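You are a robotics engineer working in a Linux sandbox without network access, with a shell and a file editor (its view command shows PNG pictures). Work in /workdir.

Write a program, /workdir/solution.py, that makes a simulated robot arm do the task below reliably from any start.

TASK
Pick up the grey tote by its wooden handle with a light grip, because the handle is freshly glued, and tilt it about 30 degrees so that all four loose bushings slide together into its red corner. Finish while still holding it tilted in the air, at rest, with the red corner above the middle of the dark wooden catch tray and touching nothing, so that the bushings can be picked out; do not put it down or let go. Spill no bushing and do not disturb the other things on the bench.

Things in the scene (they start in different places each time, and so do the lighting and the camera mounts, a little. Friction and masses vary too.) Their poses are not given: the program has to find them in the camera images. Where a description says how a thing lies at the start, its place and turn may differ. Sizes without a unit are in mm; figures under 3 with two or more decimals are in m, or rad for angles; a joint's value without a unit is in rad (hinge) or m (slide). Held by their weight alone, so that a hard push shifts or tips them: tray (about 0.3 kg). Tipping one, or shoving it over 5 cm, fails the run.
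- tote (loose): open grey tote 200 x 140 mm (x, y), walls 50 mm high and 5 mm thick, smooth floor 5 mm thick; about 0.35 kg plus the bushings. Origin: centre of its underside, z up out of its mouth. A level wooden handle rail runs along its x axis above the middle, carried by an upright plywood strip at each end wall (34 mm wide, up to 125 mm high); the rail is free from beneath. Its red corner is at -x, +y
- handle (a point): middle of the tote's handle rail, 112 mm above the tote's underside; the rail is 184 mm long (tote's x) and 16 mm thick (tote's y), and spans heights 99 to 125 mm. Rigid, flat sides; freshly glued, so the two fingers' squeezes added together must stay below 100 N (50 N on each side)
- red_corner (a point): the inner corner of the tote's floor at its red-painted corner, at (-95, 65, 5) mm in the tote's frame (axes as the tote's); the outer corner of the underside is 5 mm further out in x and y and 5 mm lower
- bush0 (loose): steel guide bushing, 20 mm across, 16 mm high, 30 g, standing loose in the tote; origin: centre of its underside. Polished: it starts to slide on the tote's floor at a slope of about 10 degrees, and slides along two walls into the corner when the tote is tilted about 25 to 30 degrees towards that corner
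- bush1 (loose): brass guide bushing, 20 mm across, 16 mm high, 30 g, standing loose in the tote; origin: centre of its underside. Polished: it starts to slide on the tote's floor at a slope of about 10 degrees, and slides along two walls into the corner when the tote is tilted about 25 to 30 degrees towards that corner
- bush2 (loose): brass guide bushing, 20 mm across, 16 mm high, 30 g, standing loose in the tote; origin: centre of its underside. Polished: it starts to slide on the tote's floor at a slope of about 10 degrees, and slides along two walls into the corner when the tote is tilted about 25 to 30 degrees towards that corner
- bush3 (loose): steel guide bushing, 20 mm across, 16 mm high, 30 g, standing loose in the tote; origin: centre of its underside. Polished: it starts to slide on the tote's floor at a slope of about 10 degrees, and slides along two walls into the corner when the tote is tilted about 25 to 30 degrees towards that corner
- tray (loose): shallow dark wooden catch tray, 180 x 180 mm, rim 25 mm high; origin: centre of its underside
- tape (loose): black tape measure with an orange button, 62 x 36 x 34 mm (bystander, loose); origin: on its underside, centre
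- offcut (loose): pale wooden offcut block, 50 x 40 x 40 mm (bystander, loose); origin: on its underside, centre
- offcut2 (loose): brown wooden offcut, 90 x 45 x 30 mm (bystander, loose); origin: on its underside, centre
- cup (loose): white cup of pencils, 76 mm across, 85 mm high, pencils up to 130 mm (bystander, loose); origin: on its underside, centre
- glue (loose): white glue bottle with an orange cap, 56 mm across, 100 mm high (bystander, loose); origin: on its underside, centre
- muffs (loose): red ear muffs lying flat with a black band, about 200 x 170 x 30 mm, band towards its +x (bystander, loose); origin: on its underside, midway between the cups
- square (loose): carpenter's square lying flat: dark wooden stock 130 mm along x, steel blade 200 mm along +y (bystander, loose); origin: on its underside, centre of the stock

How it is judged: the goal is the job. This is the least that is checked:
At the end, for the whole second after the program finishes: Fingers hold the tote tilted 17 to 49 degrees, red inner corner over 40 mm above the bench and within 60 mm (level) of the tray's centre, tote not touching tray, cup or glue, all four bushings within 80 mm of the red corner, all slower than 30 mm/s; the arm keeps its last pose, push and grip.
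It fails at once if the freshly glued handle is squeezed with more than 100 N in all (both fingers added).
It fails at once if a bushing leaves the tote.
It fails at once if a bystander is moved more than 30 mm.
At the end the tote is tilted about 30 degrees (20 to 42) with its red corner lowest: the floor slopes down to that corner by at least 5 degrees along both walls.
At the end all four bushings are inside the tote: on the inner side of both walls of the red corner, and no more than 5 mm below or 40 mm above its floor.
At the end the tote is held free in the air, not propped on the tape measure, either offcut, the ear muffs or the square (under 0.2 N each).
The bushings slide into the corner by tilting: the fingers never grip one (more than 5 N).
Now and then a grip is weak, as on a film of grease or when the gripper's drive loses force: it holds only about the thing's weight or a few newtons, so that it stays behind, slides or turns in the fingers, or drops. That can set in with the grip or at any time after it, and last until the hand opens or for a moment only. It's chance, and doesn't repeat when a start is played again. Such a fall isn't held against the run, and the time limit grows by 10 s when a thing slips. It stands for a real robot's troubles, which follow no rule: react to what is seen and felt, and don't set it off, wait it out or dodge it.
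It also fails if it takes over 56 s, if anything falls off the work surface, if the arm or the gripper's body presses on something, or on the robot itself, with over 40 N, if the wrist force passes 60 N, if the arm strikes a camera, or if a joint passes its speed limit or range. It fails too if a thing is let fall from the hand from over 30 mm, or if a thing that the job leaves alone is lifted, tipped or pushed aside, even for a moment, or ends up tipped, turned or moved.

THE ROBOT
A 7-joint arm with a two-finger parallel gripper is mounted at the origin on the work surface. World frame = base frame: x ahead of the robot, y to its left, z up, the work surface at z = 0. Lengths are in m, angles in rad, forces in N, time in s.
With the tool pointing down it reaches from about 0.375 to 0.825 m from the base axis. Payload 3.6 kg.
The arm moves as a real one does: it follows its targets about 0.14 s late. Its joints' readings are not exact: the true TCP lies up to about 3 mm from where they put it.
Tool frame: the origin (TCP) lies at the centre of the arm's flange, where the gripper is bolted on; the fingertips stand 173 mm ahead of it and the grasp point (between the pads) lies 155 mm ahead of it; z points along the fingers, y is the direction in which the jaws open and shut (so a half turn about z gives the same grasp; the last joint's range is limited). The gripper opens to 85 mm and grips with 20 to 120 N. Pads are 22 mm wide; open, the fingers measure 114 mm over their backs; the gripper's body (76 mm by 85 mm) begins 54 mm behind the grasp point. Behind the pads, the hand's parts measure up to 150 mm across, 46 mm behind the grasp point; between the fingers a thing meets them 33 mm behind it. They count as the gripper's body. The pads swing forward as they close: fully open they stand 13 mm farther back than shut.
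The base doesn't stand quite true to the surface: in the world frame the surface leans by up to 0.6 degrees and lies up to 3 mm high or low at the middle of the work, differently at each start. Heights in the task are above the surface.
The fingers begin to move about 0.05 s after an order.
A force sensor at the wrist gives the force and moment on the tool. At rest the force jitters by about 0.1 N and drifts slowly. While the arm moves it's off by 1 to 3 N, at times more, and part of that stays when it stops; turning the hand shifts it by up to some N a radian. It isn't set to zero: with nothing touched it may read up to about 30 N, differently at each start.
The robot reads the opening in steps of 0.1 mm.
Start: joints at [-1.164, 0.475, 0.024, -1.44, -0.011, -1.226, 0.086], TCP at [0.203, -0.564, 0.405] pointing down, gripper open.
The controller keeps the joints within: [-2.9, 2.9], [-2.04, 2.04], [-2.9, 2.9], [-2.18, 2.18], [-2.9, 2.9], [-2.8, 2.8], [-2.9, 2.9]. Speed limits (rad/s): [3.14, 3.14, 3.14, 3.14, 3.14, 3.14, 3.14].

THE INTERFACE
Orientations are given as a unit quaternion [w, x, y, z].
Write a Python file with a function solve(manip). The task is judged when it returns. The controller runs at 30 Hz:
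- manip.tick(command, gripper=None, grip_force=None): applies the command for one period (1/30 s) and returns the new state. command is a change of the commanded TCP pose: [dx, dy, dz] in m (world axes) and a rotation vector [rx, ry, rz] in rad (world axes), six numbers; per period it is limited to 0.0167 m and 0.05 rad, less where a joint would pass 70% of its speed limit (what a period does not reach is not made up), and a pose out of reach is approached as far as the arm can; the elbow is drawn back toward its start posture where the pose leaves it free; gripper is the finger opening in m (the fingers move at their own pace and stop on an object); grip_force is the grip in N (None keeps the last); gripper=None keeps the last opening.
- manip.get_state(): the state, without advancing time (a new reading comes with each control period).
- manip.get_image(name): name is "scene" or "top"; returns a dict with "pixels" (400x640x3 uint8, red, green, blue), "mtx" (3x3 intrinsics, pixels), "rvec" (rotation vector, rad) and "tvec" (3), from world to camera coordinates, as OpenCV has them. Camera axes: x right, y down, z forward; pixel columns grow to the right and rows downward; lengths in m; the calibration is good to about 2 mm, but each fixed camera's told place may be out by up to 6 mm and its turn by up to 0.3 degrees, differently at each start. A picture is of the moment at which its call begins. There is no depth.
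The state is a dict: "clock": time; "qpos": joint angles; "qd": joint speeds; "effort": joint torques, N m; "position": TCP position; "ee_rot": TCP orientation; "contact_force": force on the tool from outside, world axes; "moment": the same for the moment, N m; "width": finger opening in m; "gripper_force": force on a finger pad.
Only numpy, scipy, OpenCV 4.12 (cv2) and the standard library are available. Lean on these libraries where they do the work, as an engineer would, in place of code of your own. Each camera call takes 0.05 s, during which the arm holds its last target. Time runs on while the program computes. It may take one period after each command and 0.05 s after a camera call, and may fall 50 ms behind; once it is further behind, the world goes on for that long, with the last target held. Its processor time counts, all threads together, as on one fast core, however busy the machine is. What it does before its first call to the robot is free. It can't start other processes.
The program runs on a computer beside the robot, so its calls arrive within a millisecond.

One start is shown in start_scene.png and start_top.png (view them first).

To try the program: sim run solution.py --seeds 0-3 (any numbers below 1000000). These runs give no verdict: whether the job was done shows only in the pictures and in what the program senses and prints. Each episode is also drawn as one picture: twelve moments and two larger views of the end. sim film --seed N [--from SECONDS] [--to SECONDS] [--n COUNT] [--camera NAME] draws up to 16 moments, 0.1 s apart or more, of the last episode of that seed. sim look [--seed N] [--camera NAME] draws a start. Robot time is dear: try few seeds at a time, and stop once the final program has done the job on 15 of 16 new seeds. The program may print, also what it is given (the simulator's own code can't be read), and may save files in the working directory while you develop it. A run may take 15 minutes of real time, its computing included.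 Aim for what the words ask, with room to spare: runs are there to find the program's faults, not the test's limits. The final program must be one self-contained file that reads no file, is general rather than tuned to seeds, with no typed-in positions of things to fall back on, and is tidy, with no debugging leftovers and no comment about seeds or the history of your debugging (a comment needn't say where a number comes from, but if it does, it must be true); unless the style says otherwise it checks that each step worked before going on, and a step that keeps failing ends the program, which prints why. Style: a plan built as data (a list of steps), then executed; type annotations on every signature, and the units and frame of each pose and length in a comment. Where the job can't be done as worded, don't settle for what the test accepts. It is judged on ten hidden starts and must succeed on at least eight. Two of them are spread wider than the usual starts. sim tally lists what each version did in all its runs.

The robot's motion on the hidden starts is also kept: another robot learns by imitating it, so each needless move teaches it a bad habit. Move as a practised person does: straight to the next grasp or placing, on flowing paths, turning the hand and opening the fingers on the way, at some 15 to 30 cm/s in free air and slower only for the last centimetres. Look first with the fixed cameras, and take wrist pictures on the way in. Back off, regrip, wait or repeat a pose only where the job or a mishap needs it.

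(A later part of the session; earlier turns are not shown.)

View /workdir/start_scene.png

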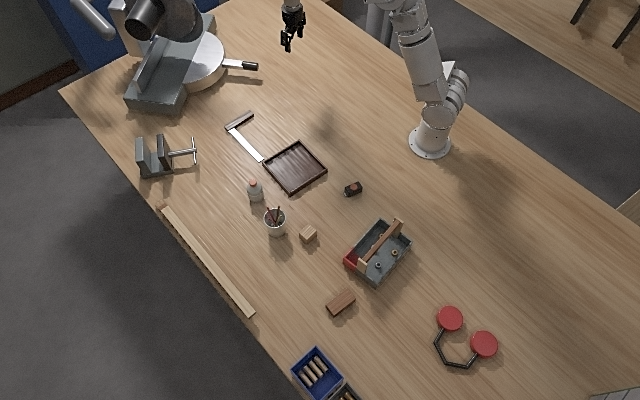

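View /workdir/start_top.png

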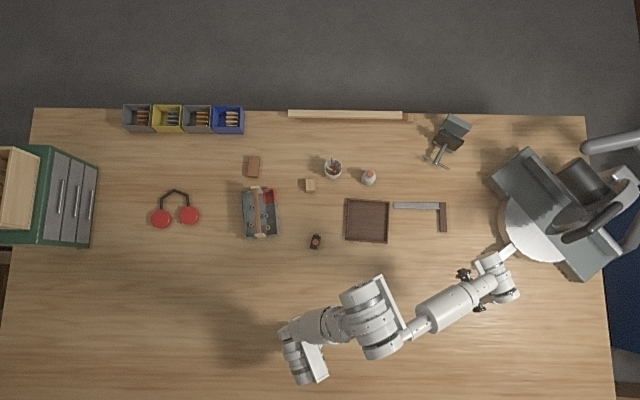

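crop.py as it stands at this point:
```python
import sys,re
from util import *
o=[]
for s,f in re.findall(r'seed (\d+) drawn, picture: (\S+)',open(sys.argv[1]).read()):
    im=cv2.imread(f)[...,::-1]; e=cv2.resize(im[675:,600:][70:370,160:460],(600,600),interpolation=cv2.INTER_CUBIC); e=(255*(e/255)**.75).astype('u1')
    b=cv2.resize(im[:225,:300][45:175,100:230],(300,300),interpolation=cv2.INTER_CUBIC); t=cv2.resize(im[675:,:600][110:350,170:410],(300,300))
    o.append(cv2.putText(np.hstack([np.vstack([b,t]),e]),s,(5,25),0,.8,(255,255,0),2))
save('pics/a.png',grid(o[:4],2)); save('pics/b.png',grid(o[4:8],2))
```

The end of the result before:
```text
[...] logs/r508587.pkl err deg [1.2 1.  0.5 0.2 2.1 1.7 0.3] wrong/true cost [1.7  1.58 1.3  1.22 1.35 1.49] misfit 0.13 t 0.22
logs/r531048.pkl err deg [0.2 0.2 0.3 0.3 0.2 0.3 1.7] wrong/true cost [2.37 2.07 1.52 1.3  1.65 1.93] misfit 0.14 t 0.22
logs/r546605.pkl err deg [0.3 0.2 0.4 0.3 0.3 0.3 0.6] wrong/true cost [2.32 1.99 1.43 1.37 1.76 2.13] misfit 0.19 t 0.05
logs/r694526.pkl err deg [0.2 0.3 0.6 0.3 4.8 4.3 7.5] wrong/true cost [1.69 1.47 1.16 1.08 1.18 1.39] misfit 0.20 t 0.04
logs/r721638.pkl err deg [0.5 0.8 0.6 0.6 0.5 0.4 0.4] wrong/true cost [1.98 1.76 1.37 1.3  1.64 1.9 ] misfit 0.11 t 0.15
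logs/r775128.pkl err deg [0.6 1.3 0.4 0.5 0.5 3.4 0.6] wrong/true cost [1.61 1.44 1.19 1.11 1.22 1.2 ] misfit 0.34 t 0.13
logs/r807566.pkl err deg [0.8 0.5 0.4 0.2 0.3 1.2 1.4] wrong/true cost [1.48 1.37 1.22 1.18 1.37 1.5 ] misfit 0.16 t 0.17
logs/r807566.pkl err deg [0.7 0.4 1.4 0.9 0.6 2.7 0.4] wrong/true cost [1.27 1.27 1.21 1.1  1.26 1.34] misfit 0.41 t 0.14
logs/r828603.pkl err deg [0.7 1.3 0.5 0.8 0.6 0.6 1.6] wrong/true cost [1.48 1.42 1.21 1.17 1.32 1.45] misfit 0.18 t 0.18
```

```bash
cd /workdir; sim run solution.py --seeds 213 | tee o213.txt | grep -v drawn; grep -q Done o213.txt && sim run solution.py --seeds 300-307 | tee out.txt | grep -v drawn; python3 crop.py out.txt
```

View /workdir/pics/a.png

View /workdir/pics/b.png

```text
seed 213: ran (12.47 s, 0.34 s of it while the program computed)
  peaks (forces smoothed over 0.04 s; joint_speed as a share of its limit): {'wrist_N': 6.62, 'joint_speed': 0.26}
  printed:
    4.8 s, lift, carry and tilt: the tote is slipping in the fingers
    4.8 s, set the tote down for a fresh grip: the tote left the fingers
    Done: tilted 33 degrees, red corner 86 mm above the bench and 4 mm from the tray's middle
1 run
seed 300: ran (10.34 s, 0.29 s of it while the program computed)
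  peaks (forces smoothed over 0.04 s; joint_speed as a share of its limit): {'wrist_N': 5.5, 'joint_speed': 0.18}
  printed:
    Done: tilted 31 degrees, red corner 172 mm above the bench and 4 mm from the tray's middle
seed 301: ran (9.13 s, 0.38 s of it while the program computed)
  peaks (forces smoothed over 0.04 s; joint_speed as a share of its limit): {'wrist_N': 6.09, 'joint_speed': 0.27}
  printed:
    Done: tilted 30 degrees, red corner 79 mm above the bench and 6 mm from the tray's middle
seed 302: ran (9.07 s, 0.22 s of it while the program computed)
  peaks (forces smoothed over 0.04 s; joint_speed as a share of its limit): {'wrist_N': 5.98, 'joint_speed': 0.19}
  printed:
    Done: tilted 31 degrees, red corner 89 mm above the bench and 4 mm from the tray's middle
seed 303: ran (10.12 s, 0.38 s of it while the program computed)
  peaks (forces smoothed over 0.04 s; joint_speed as a share of its limit): {'wrist_N': 5.34, 'joint_speed': 0.19}
  printed:
    Done: tilted 31 degrees, red corner 76 mm above the bench and 4 mm from the tray's middle
seed 304: ran (10.75 s, 0.3 s of it while the program computed)
  peaks (forces smoothed over 0.04 s; joint_speed as a share of its limit): {'wrist_N': 5.63, 'joint_speed': 0.26}
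  printed:
    Done: tilted 30 degrees, red corner 83 mm above the bench and 4 mm from the tray's middle
seed 305: ran (9.82 s, 0.34 s of it while the program computed)
  peaks (forces smoothed over 0.04 s; joint_speed as a share of its limit): {'wrist_N': 5.96, 'joint_speed': 0.22}
  printed:
    Done: tilted 31 degrees, red corner 78 mm above the bench and 4 mm from the tray's middle
seed 306: ran (9.95 s, 0.37 s of it while the program computed)
  peaks (forces smoothed over 0.04 s; joint_speed as a share of its limit): {'wrist_N': 6.22, 'joint_speed': 0.21}
  printed:
    Done: tilted 31 degrees, red corner 78 mm above the bench and 4 mm from the tray's middle
seed 307: ran (11.94 s, 0.33 s of it while the program computed)
  peaks (forces smoothed over 0.04 s; joint_speed as a share of its limit): {'wrist_N': 6.43, 'joint_speed': 0.2}
  printed:
    Done: tilted 31 degrees, red corner 74 mm above the bench and 4 mm from the tray's middle
8 run
```

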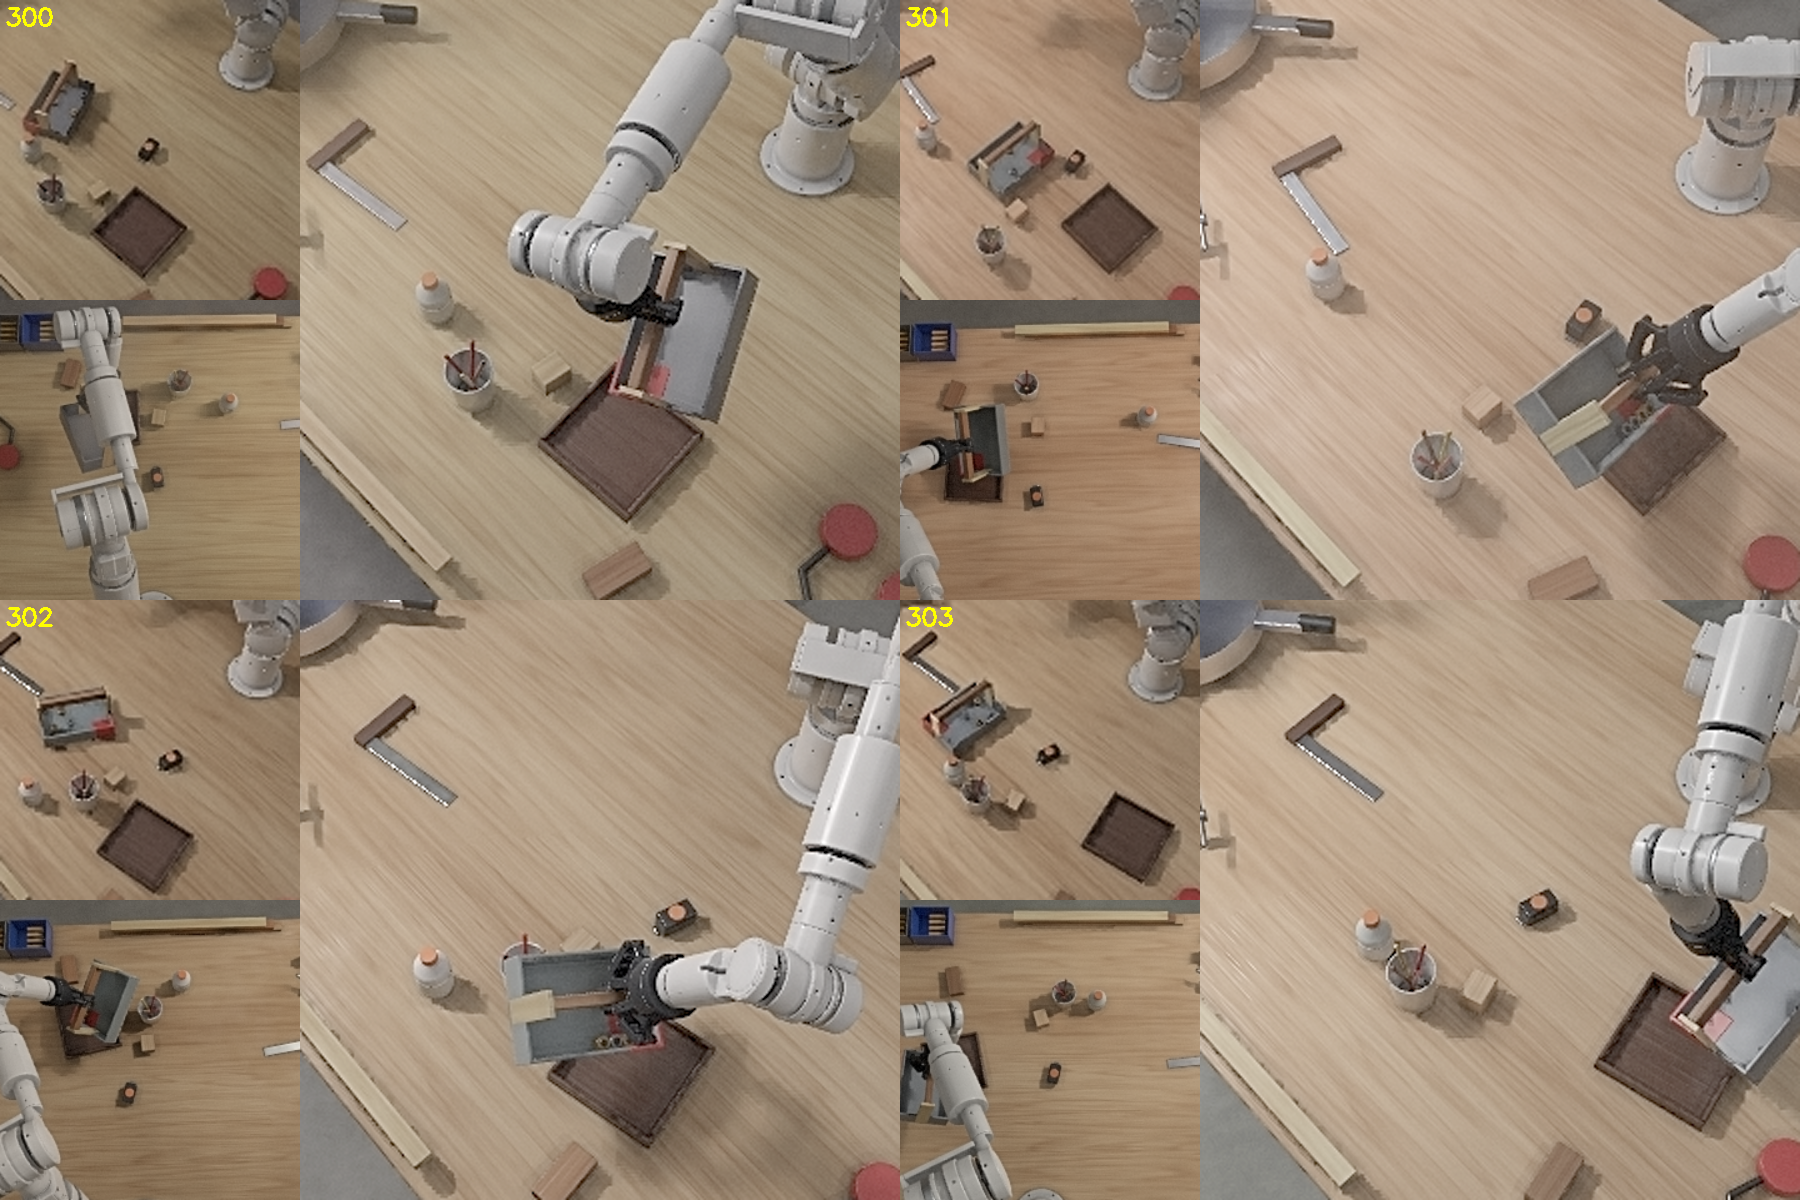

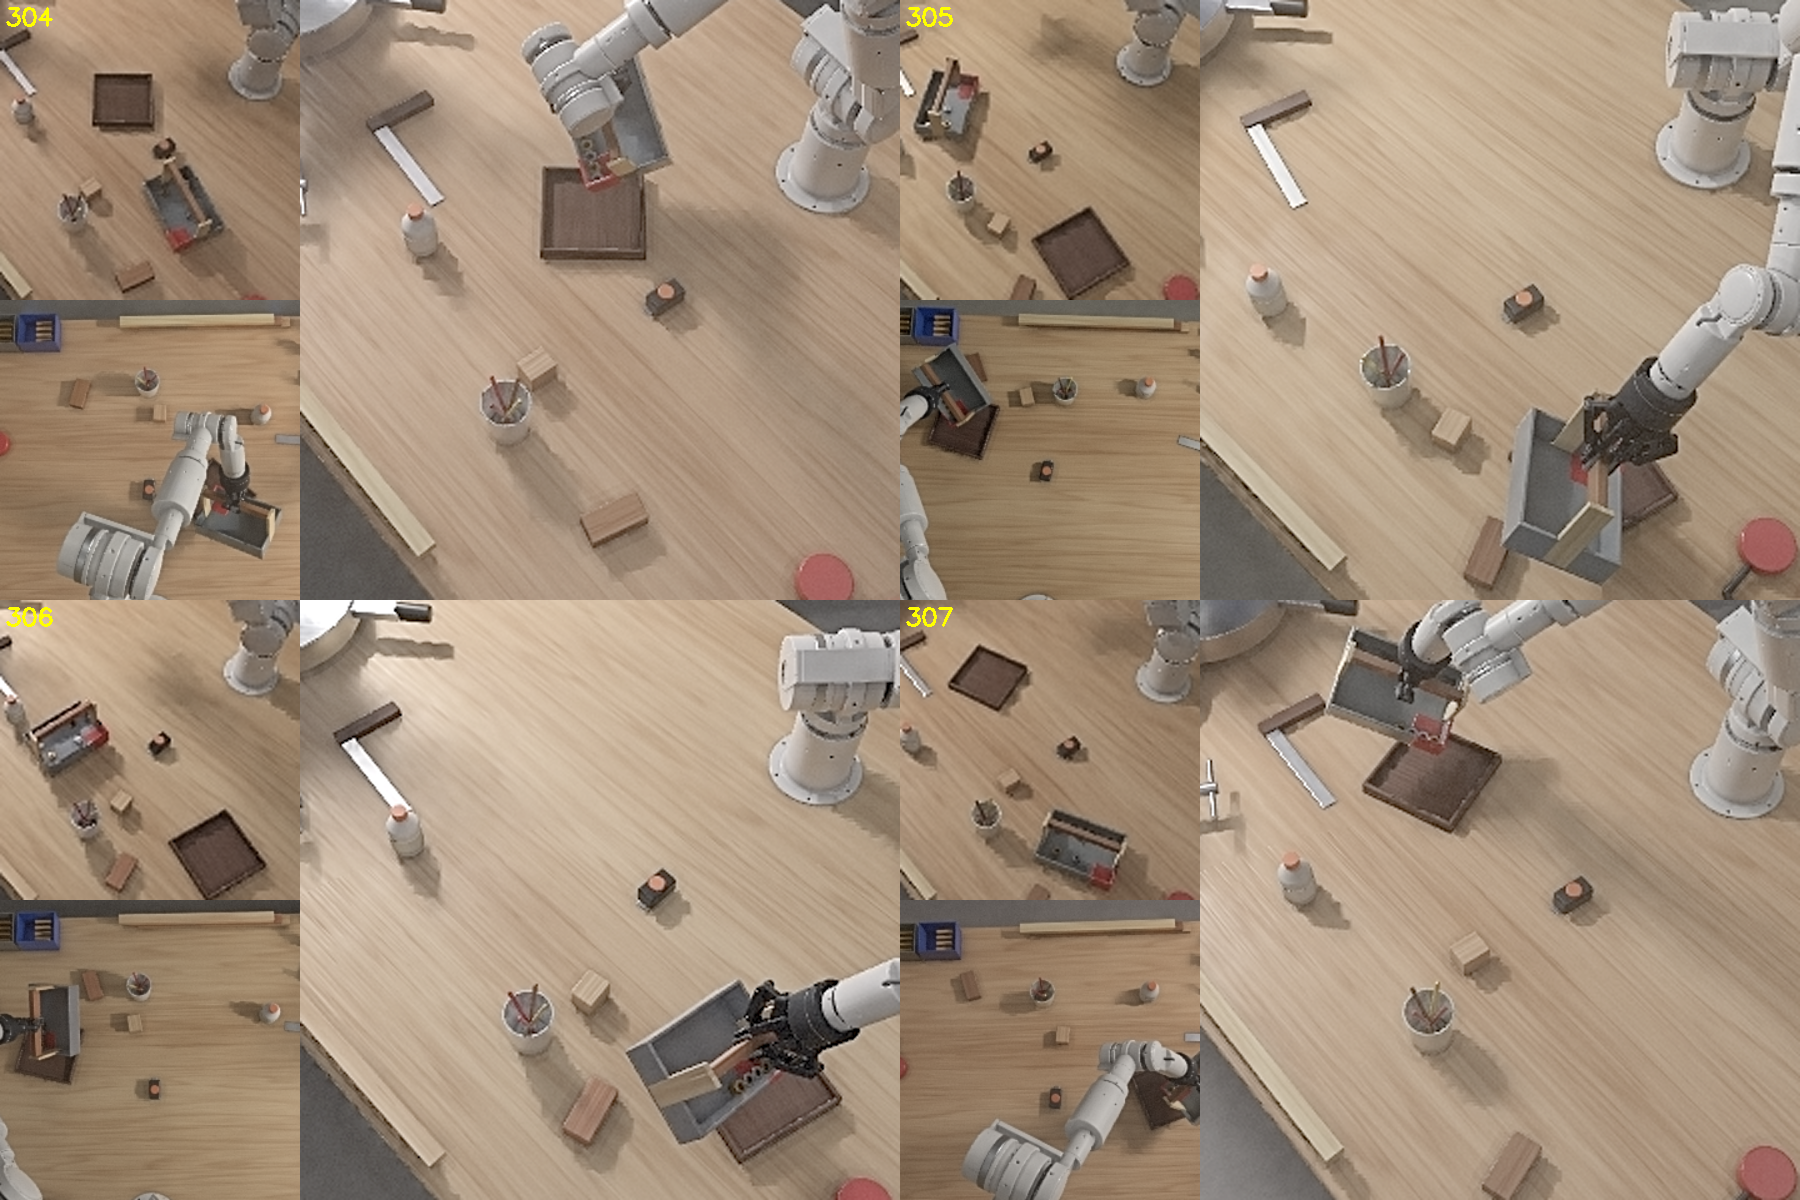

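```bash
cd /workdir; sim run solution.py --seeds 308-315 | tee out.txt | grep -v drawn; python3 crop.py out.txt; sim tally | tail -3; grep -nE "seed|open\(|pickle|debug" solution.py
```

View /workdir/pics/a.png

View /workdir/pics/b.png

```text
seed 308: ran (9.62 s, 0.37 s of it while the program computed)
  peaks (forces smoothed over 0.04 s; joint_speed as a share of its limit): {'wrist_N': 5.37, 'joint_speed': 0.21}
  printed:
    Done: tilted 31 degrees, red corner 131 mm above the bench and 2 mm from the tray's middle
seed 309: ran (10.02 s, 0.31 s of it while the program computed)
  peaks (forces smoothed over 0.04 s; joint_speed as a share of its limit): {'wrist_N': 5.72, 'joint_speed': 0.19}
  printed:
    Done: tilted 32 degrees, red corner 82 mm above the bench and 4 mm from the tray's middle
seed 310: ran (10.42 s, 0.24 s of it while the program computed)
  peaks (forces smoothed over 0.04 s; joint_speed as a share of its limit): {'wrist_N': 5.68, 'joint_speed': 0.21}
  printed:
    Done: tilted 30 degrees, red corner 85 mm above the bench and 3 mm from the tray's middle
seed 311: ran (11.2 s, 0.35 s of it while the program computed)
  peaks (forces smoothed over 0.04 s; joint_speed as a share of its limit): {'wrist_N': 5.98, 'joint_speed': 0.26}
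  printed:
    Done: tilted 33 degrees, red corner 80 mm above the bench and 6 mm from the tray's middle
seed 312: ran (9.78 s, 0.3 s of it while the program computed)
  peaks (forces smoothed over 0.04 s; joint_speed as a share of its limit): {'wrist_N': 6.1, 'joint_speed': 0.25}
  printed:
    Done: tilted 31 degrees, red corner 78 mm above the bench and 2 mm from the tray's middle
seed 313: ran (10.2 s, 0.25 s of it while the program computed)
  peaks (forces smoothed over 0.04 s; joint_speed as a share of its limit): {'wrist_N': 6.26, 'joint_speed': 0.19}
  printed:
    Done: tilted 30 degrees, red corner 81 mm above the bench and 4 mm from the tray's middle
seed 314: ran (8.95 s, 0.3 s of it while the program computed)
  peaks (forces smoothed over 0.04 s; joint_speed as a share of its limit): {'wrist_N': 6.19, 'joint_speed': 0.18}
  printed:
    Done: tilted 32 degrees, red corner 83 mm above the bench and 5 mm from the tray's middle
seed 315: ran (11.54 s, 0.23 s of it while the program computed)
  peaks (forces smoothed over 0.04 s; joint_speed as a share of its limit): {'wrist_N': 6.35, 'joint_speed': 0.49}
  printed:
    Done: tilted 31 degrees, red corner 80 mm above the bench and 1 mm from the tray's middle
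8 run
version 11, solution.py: 16 runs, on seeds 200-215; peak wrist force 28 N, highest fall 4 mm, largest shift of a thing to be left alone 0 mm
version 12, dev.py: 1 runs, on seeds 213; peak wrist force 7 N, highest fall 2 mm, largest shift of a thing to be left alone 0 mm
version 13, solution.py as it stands: 17 runs, on seeds 213,300-315; peak wrist force 7 N, highest fall 4 mm, largest shift of a thing to be left alone 0 mm
640:    def check_open(self) -> None:
649:        self.check_open()
```

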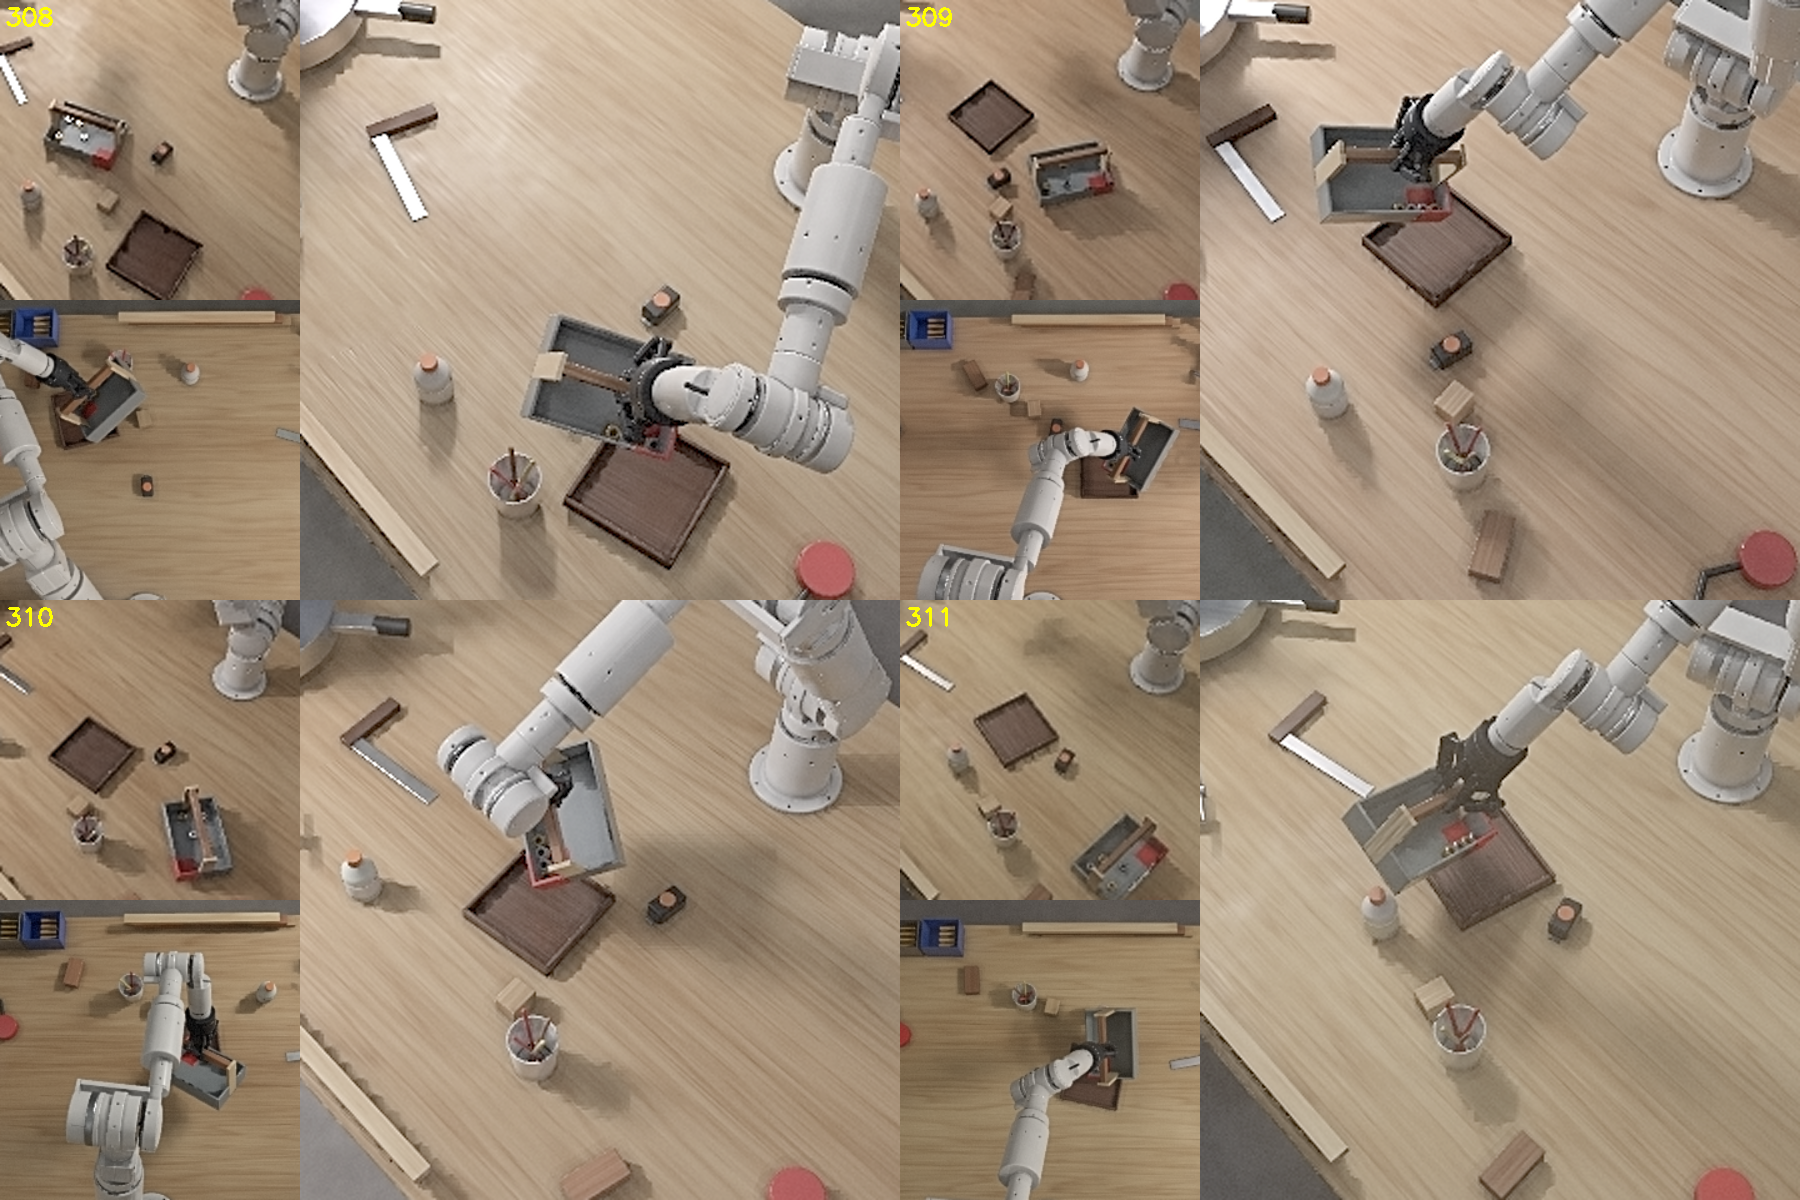

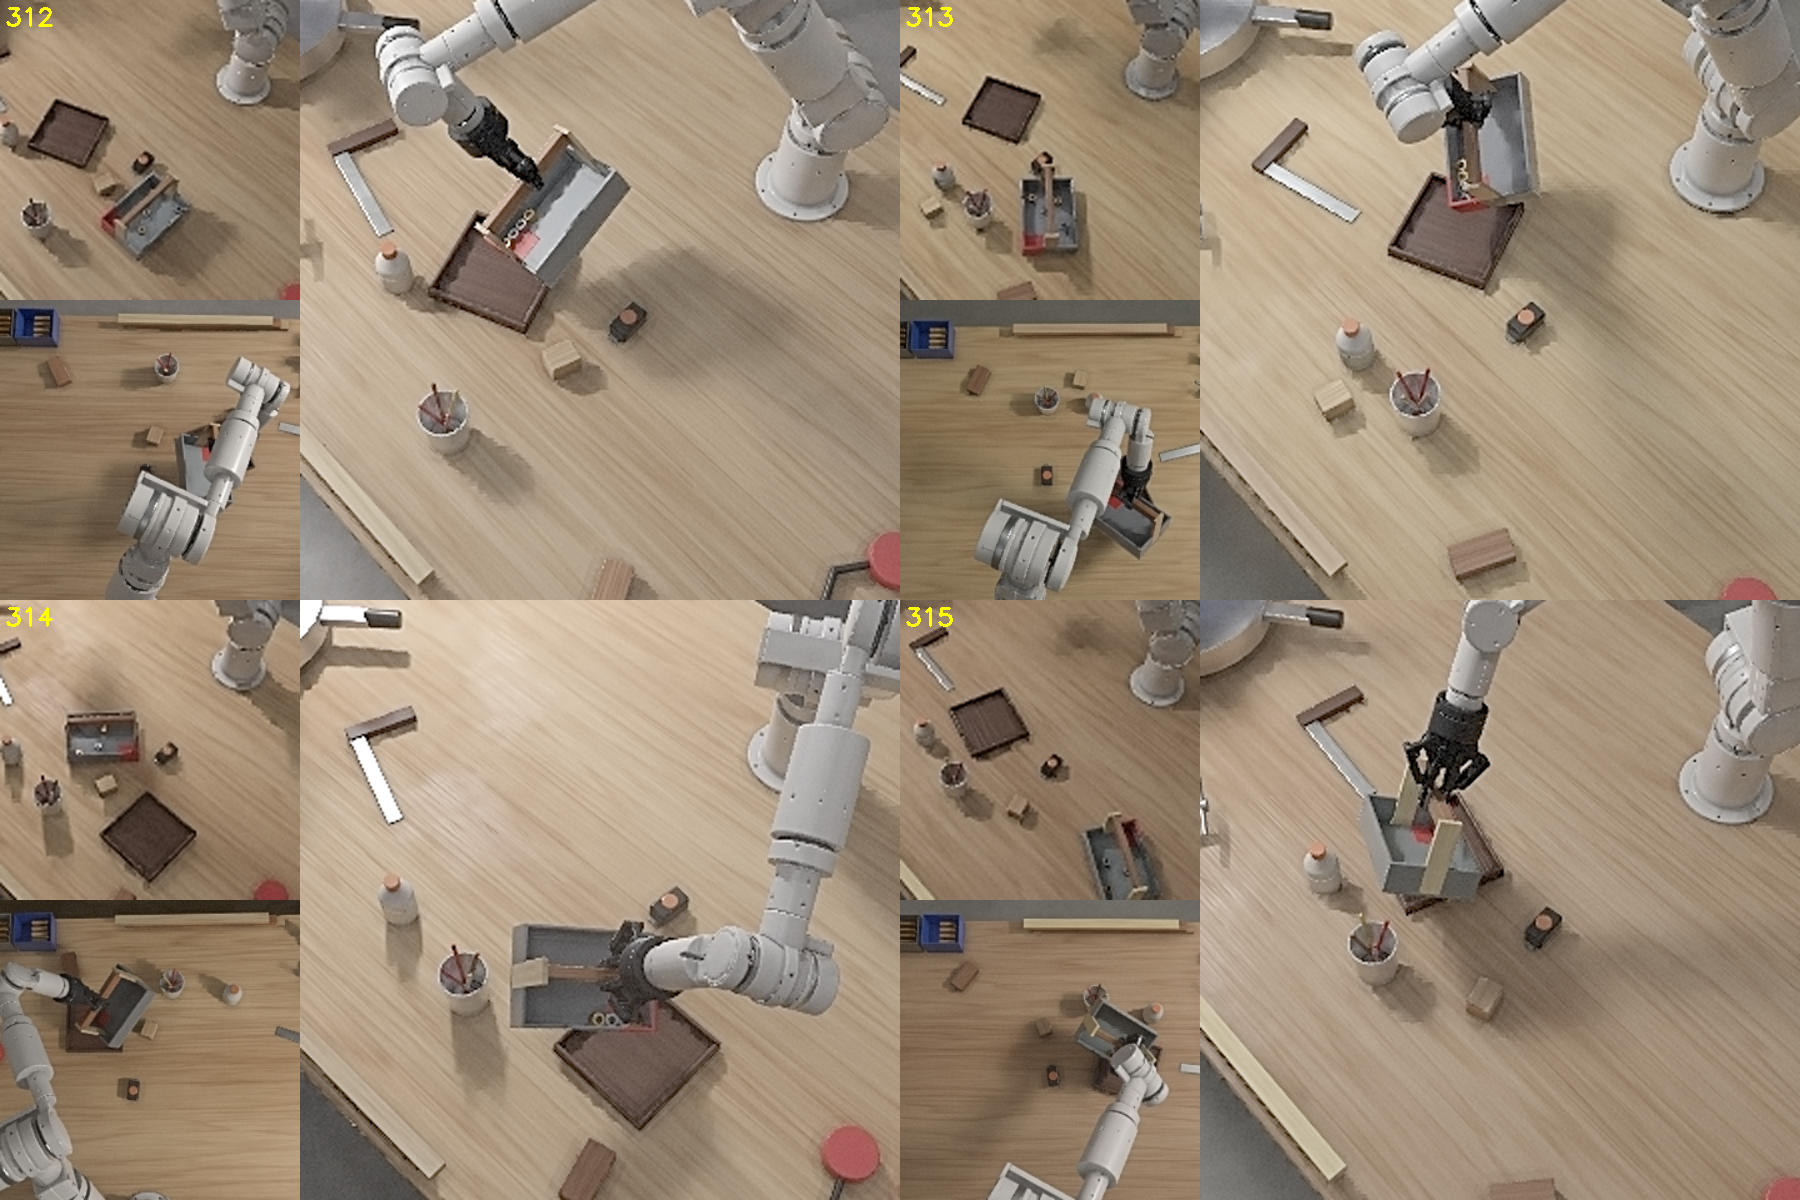

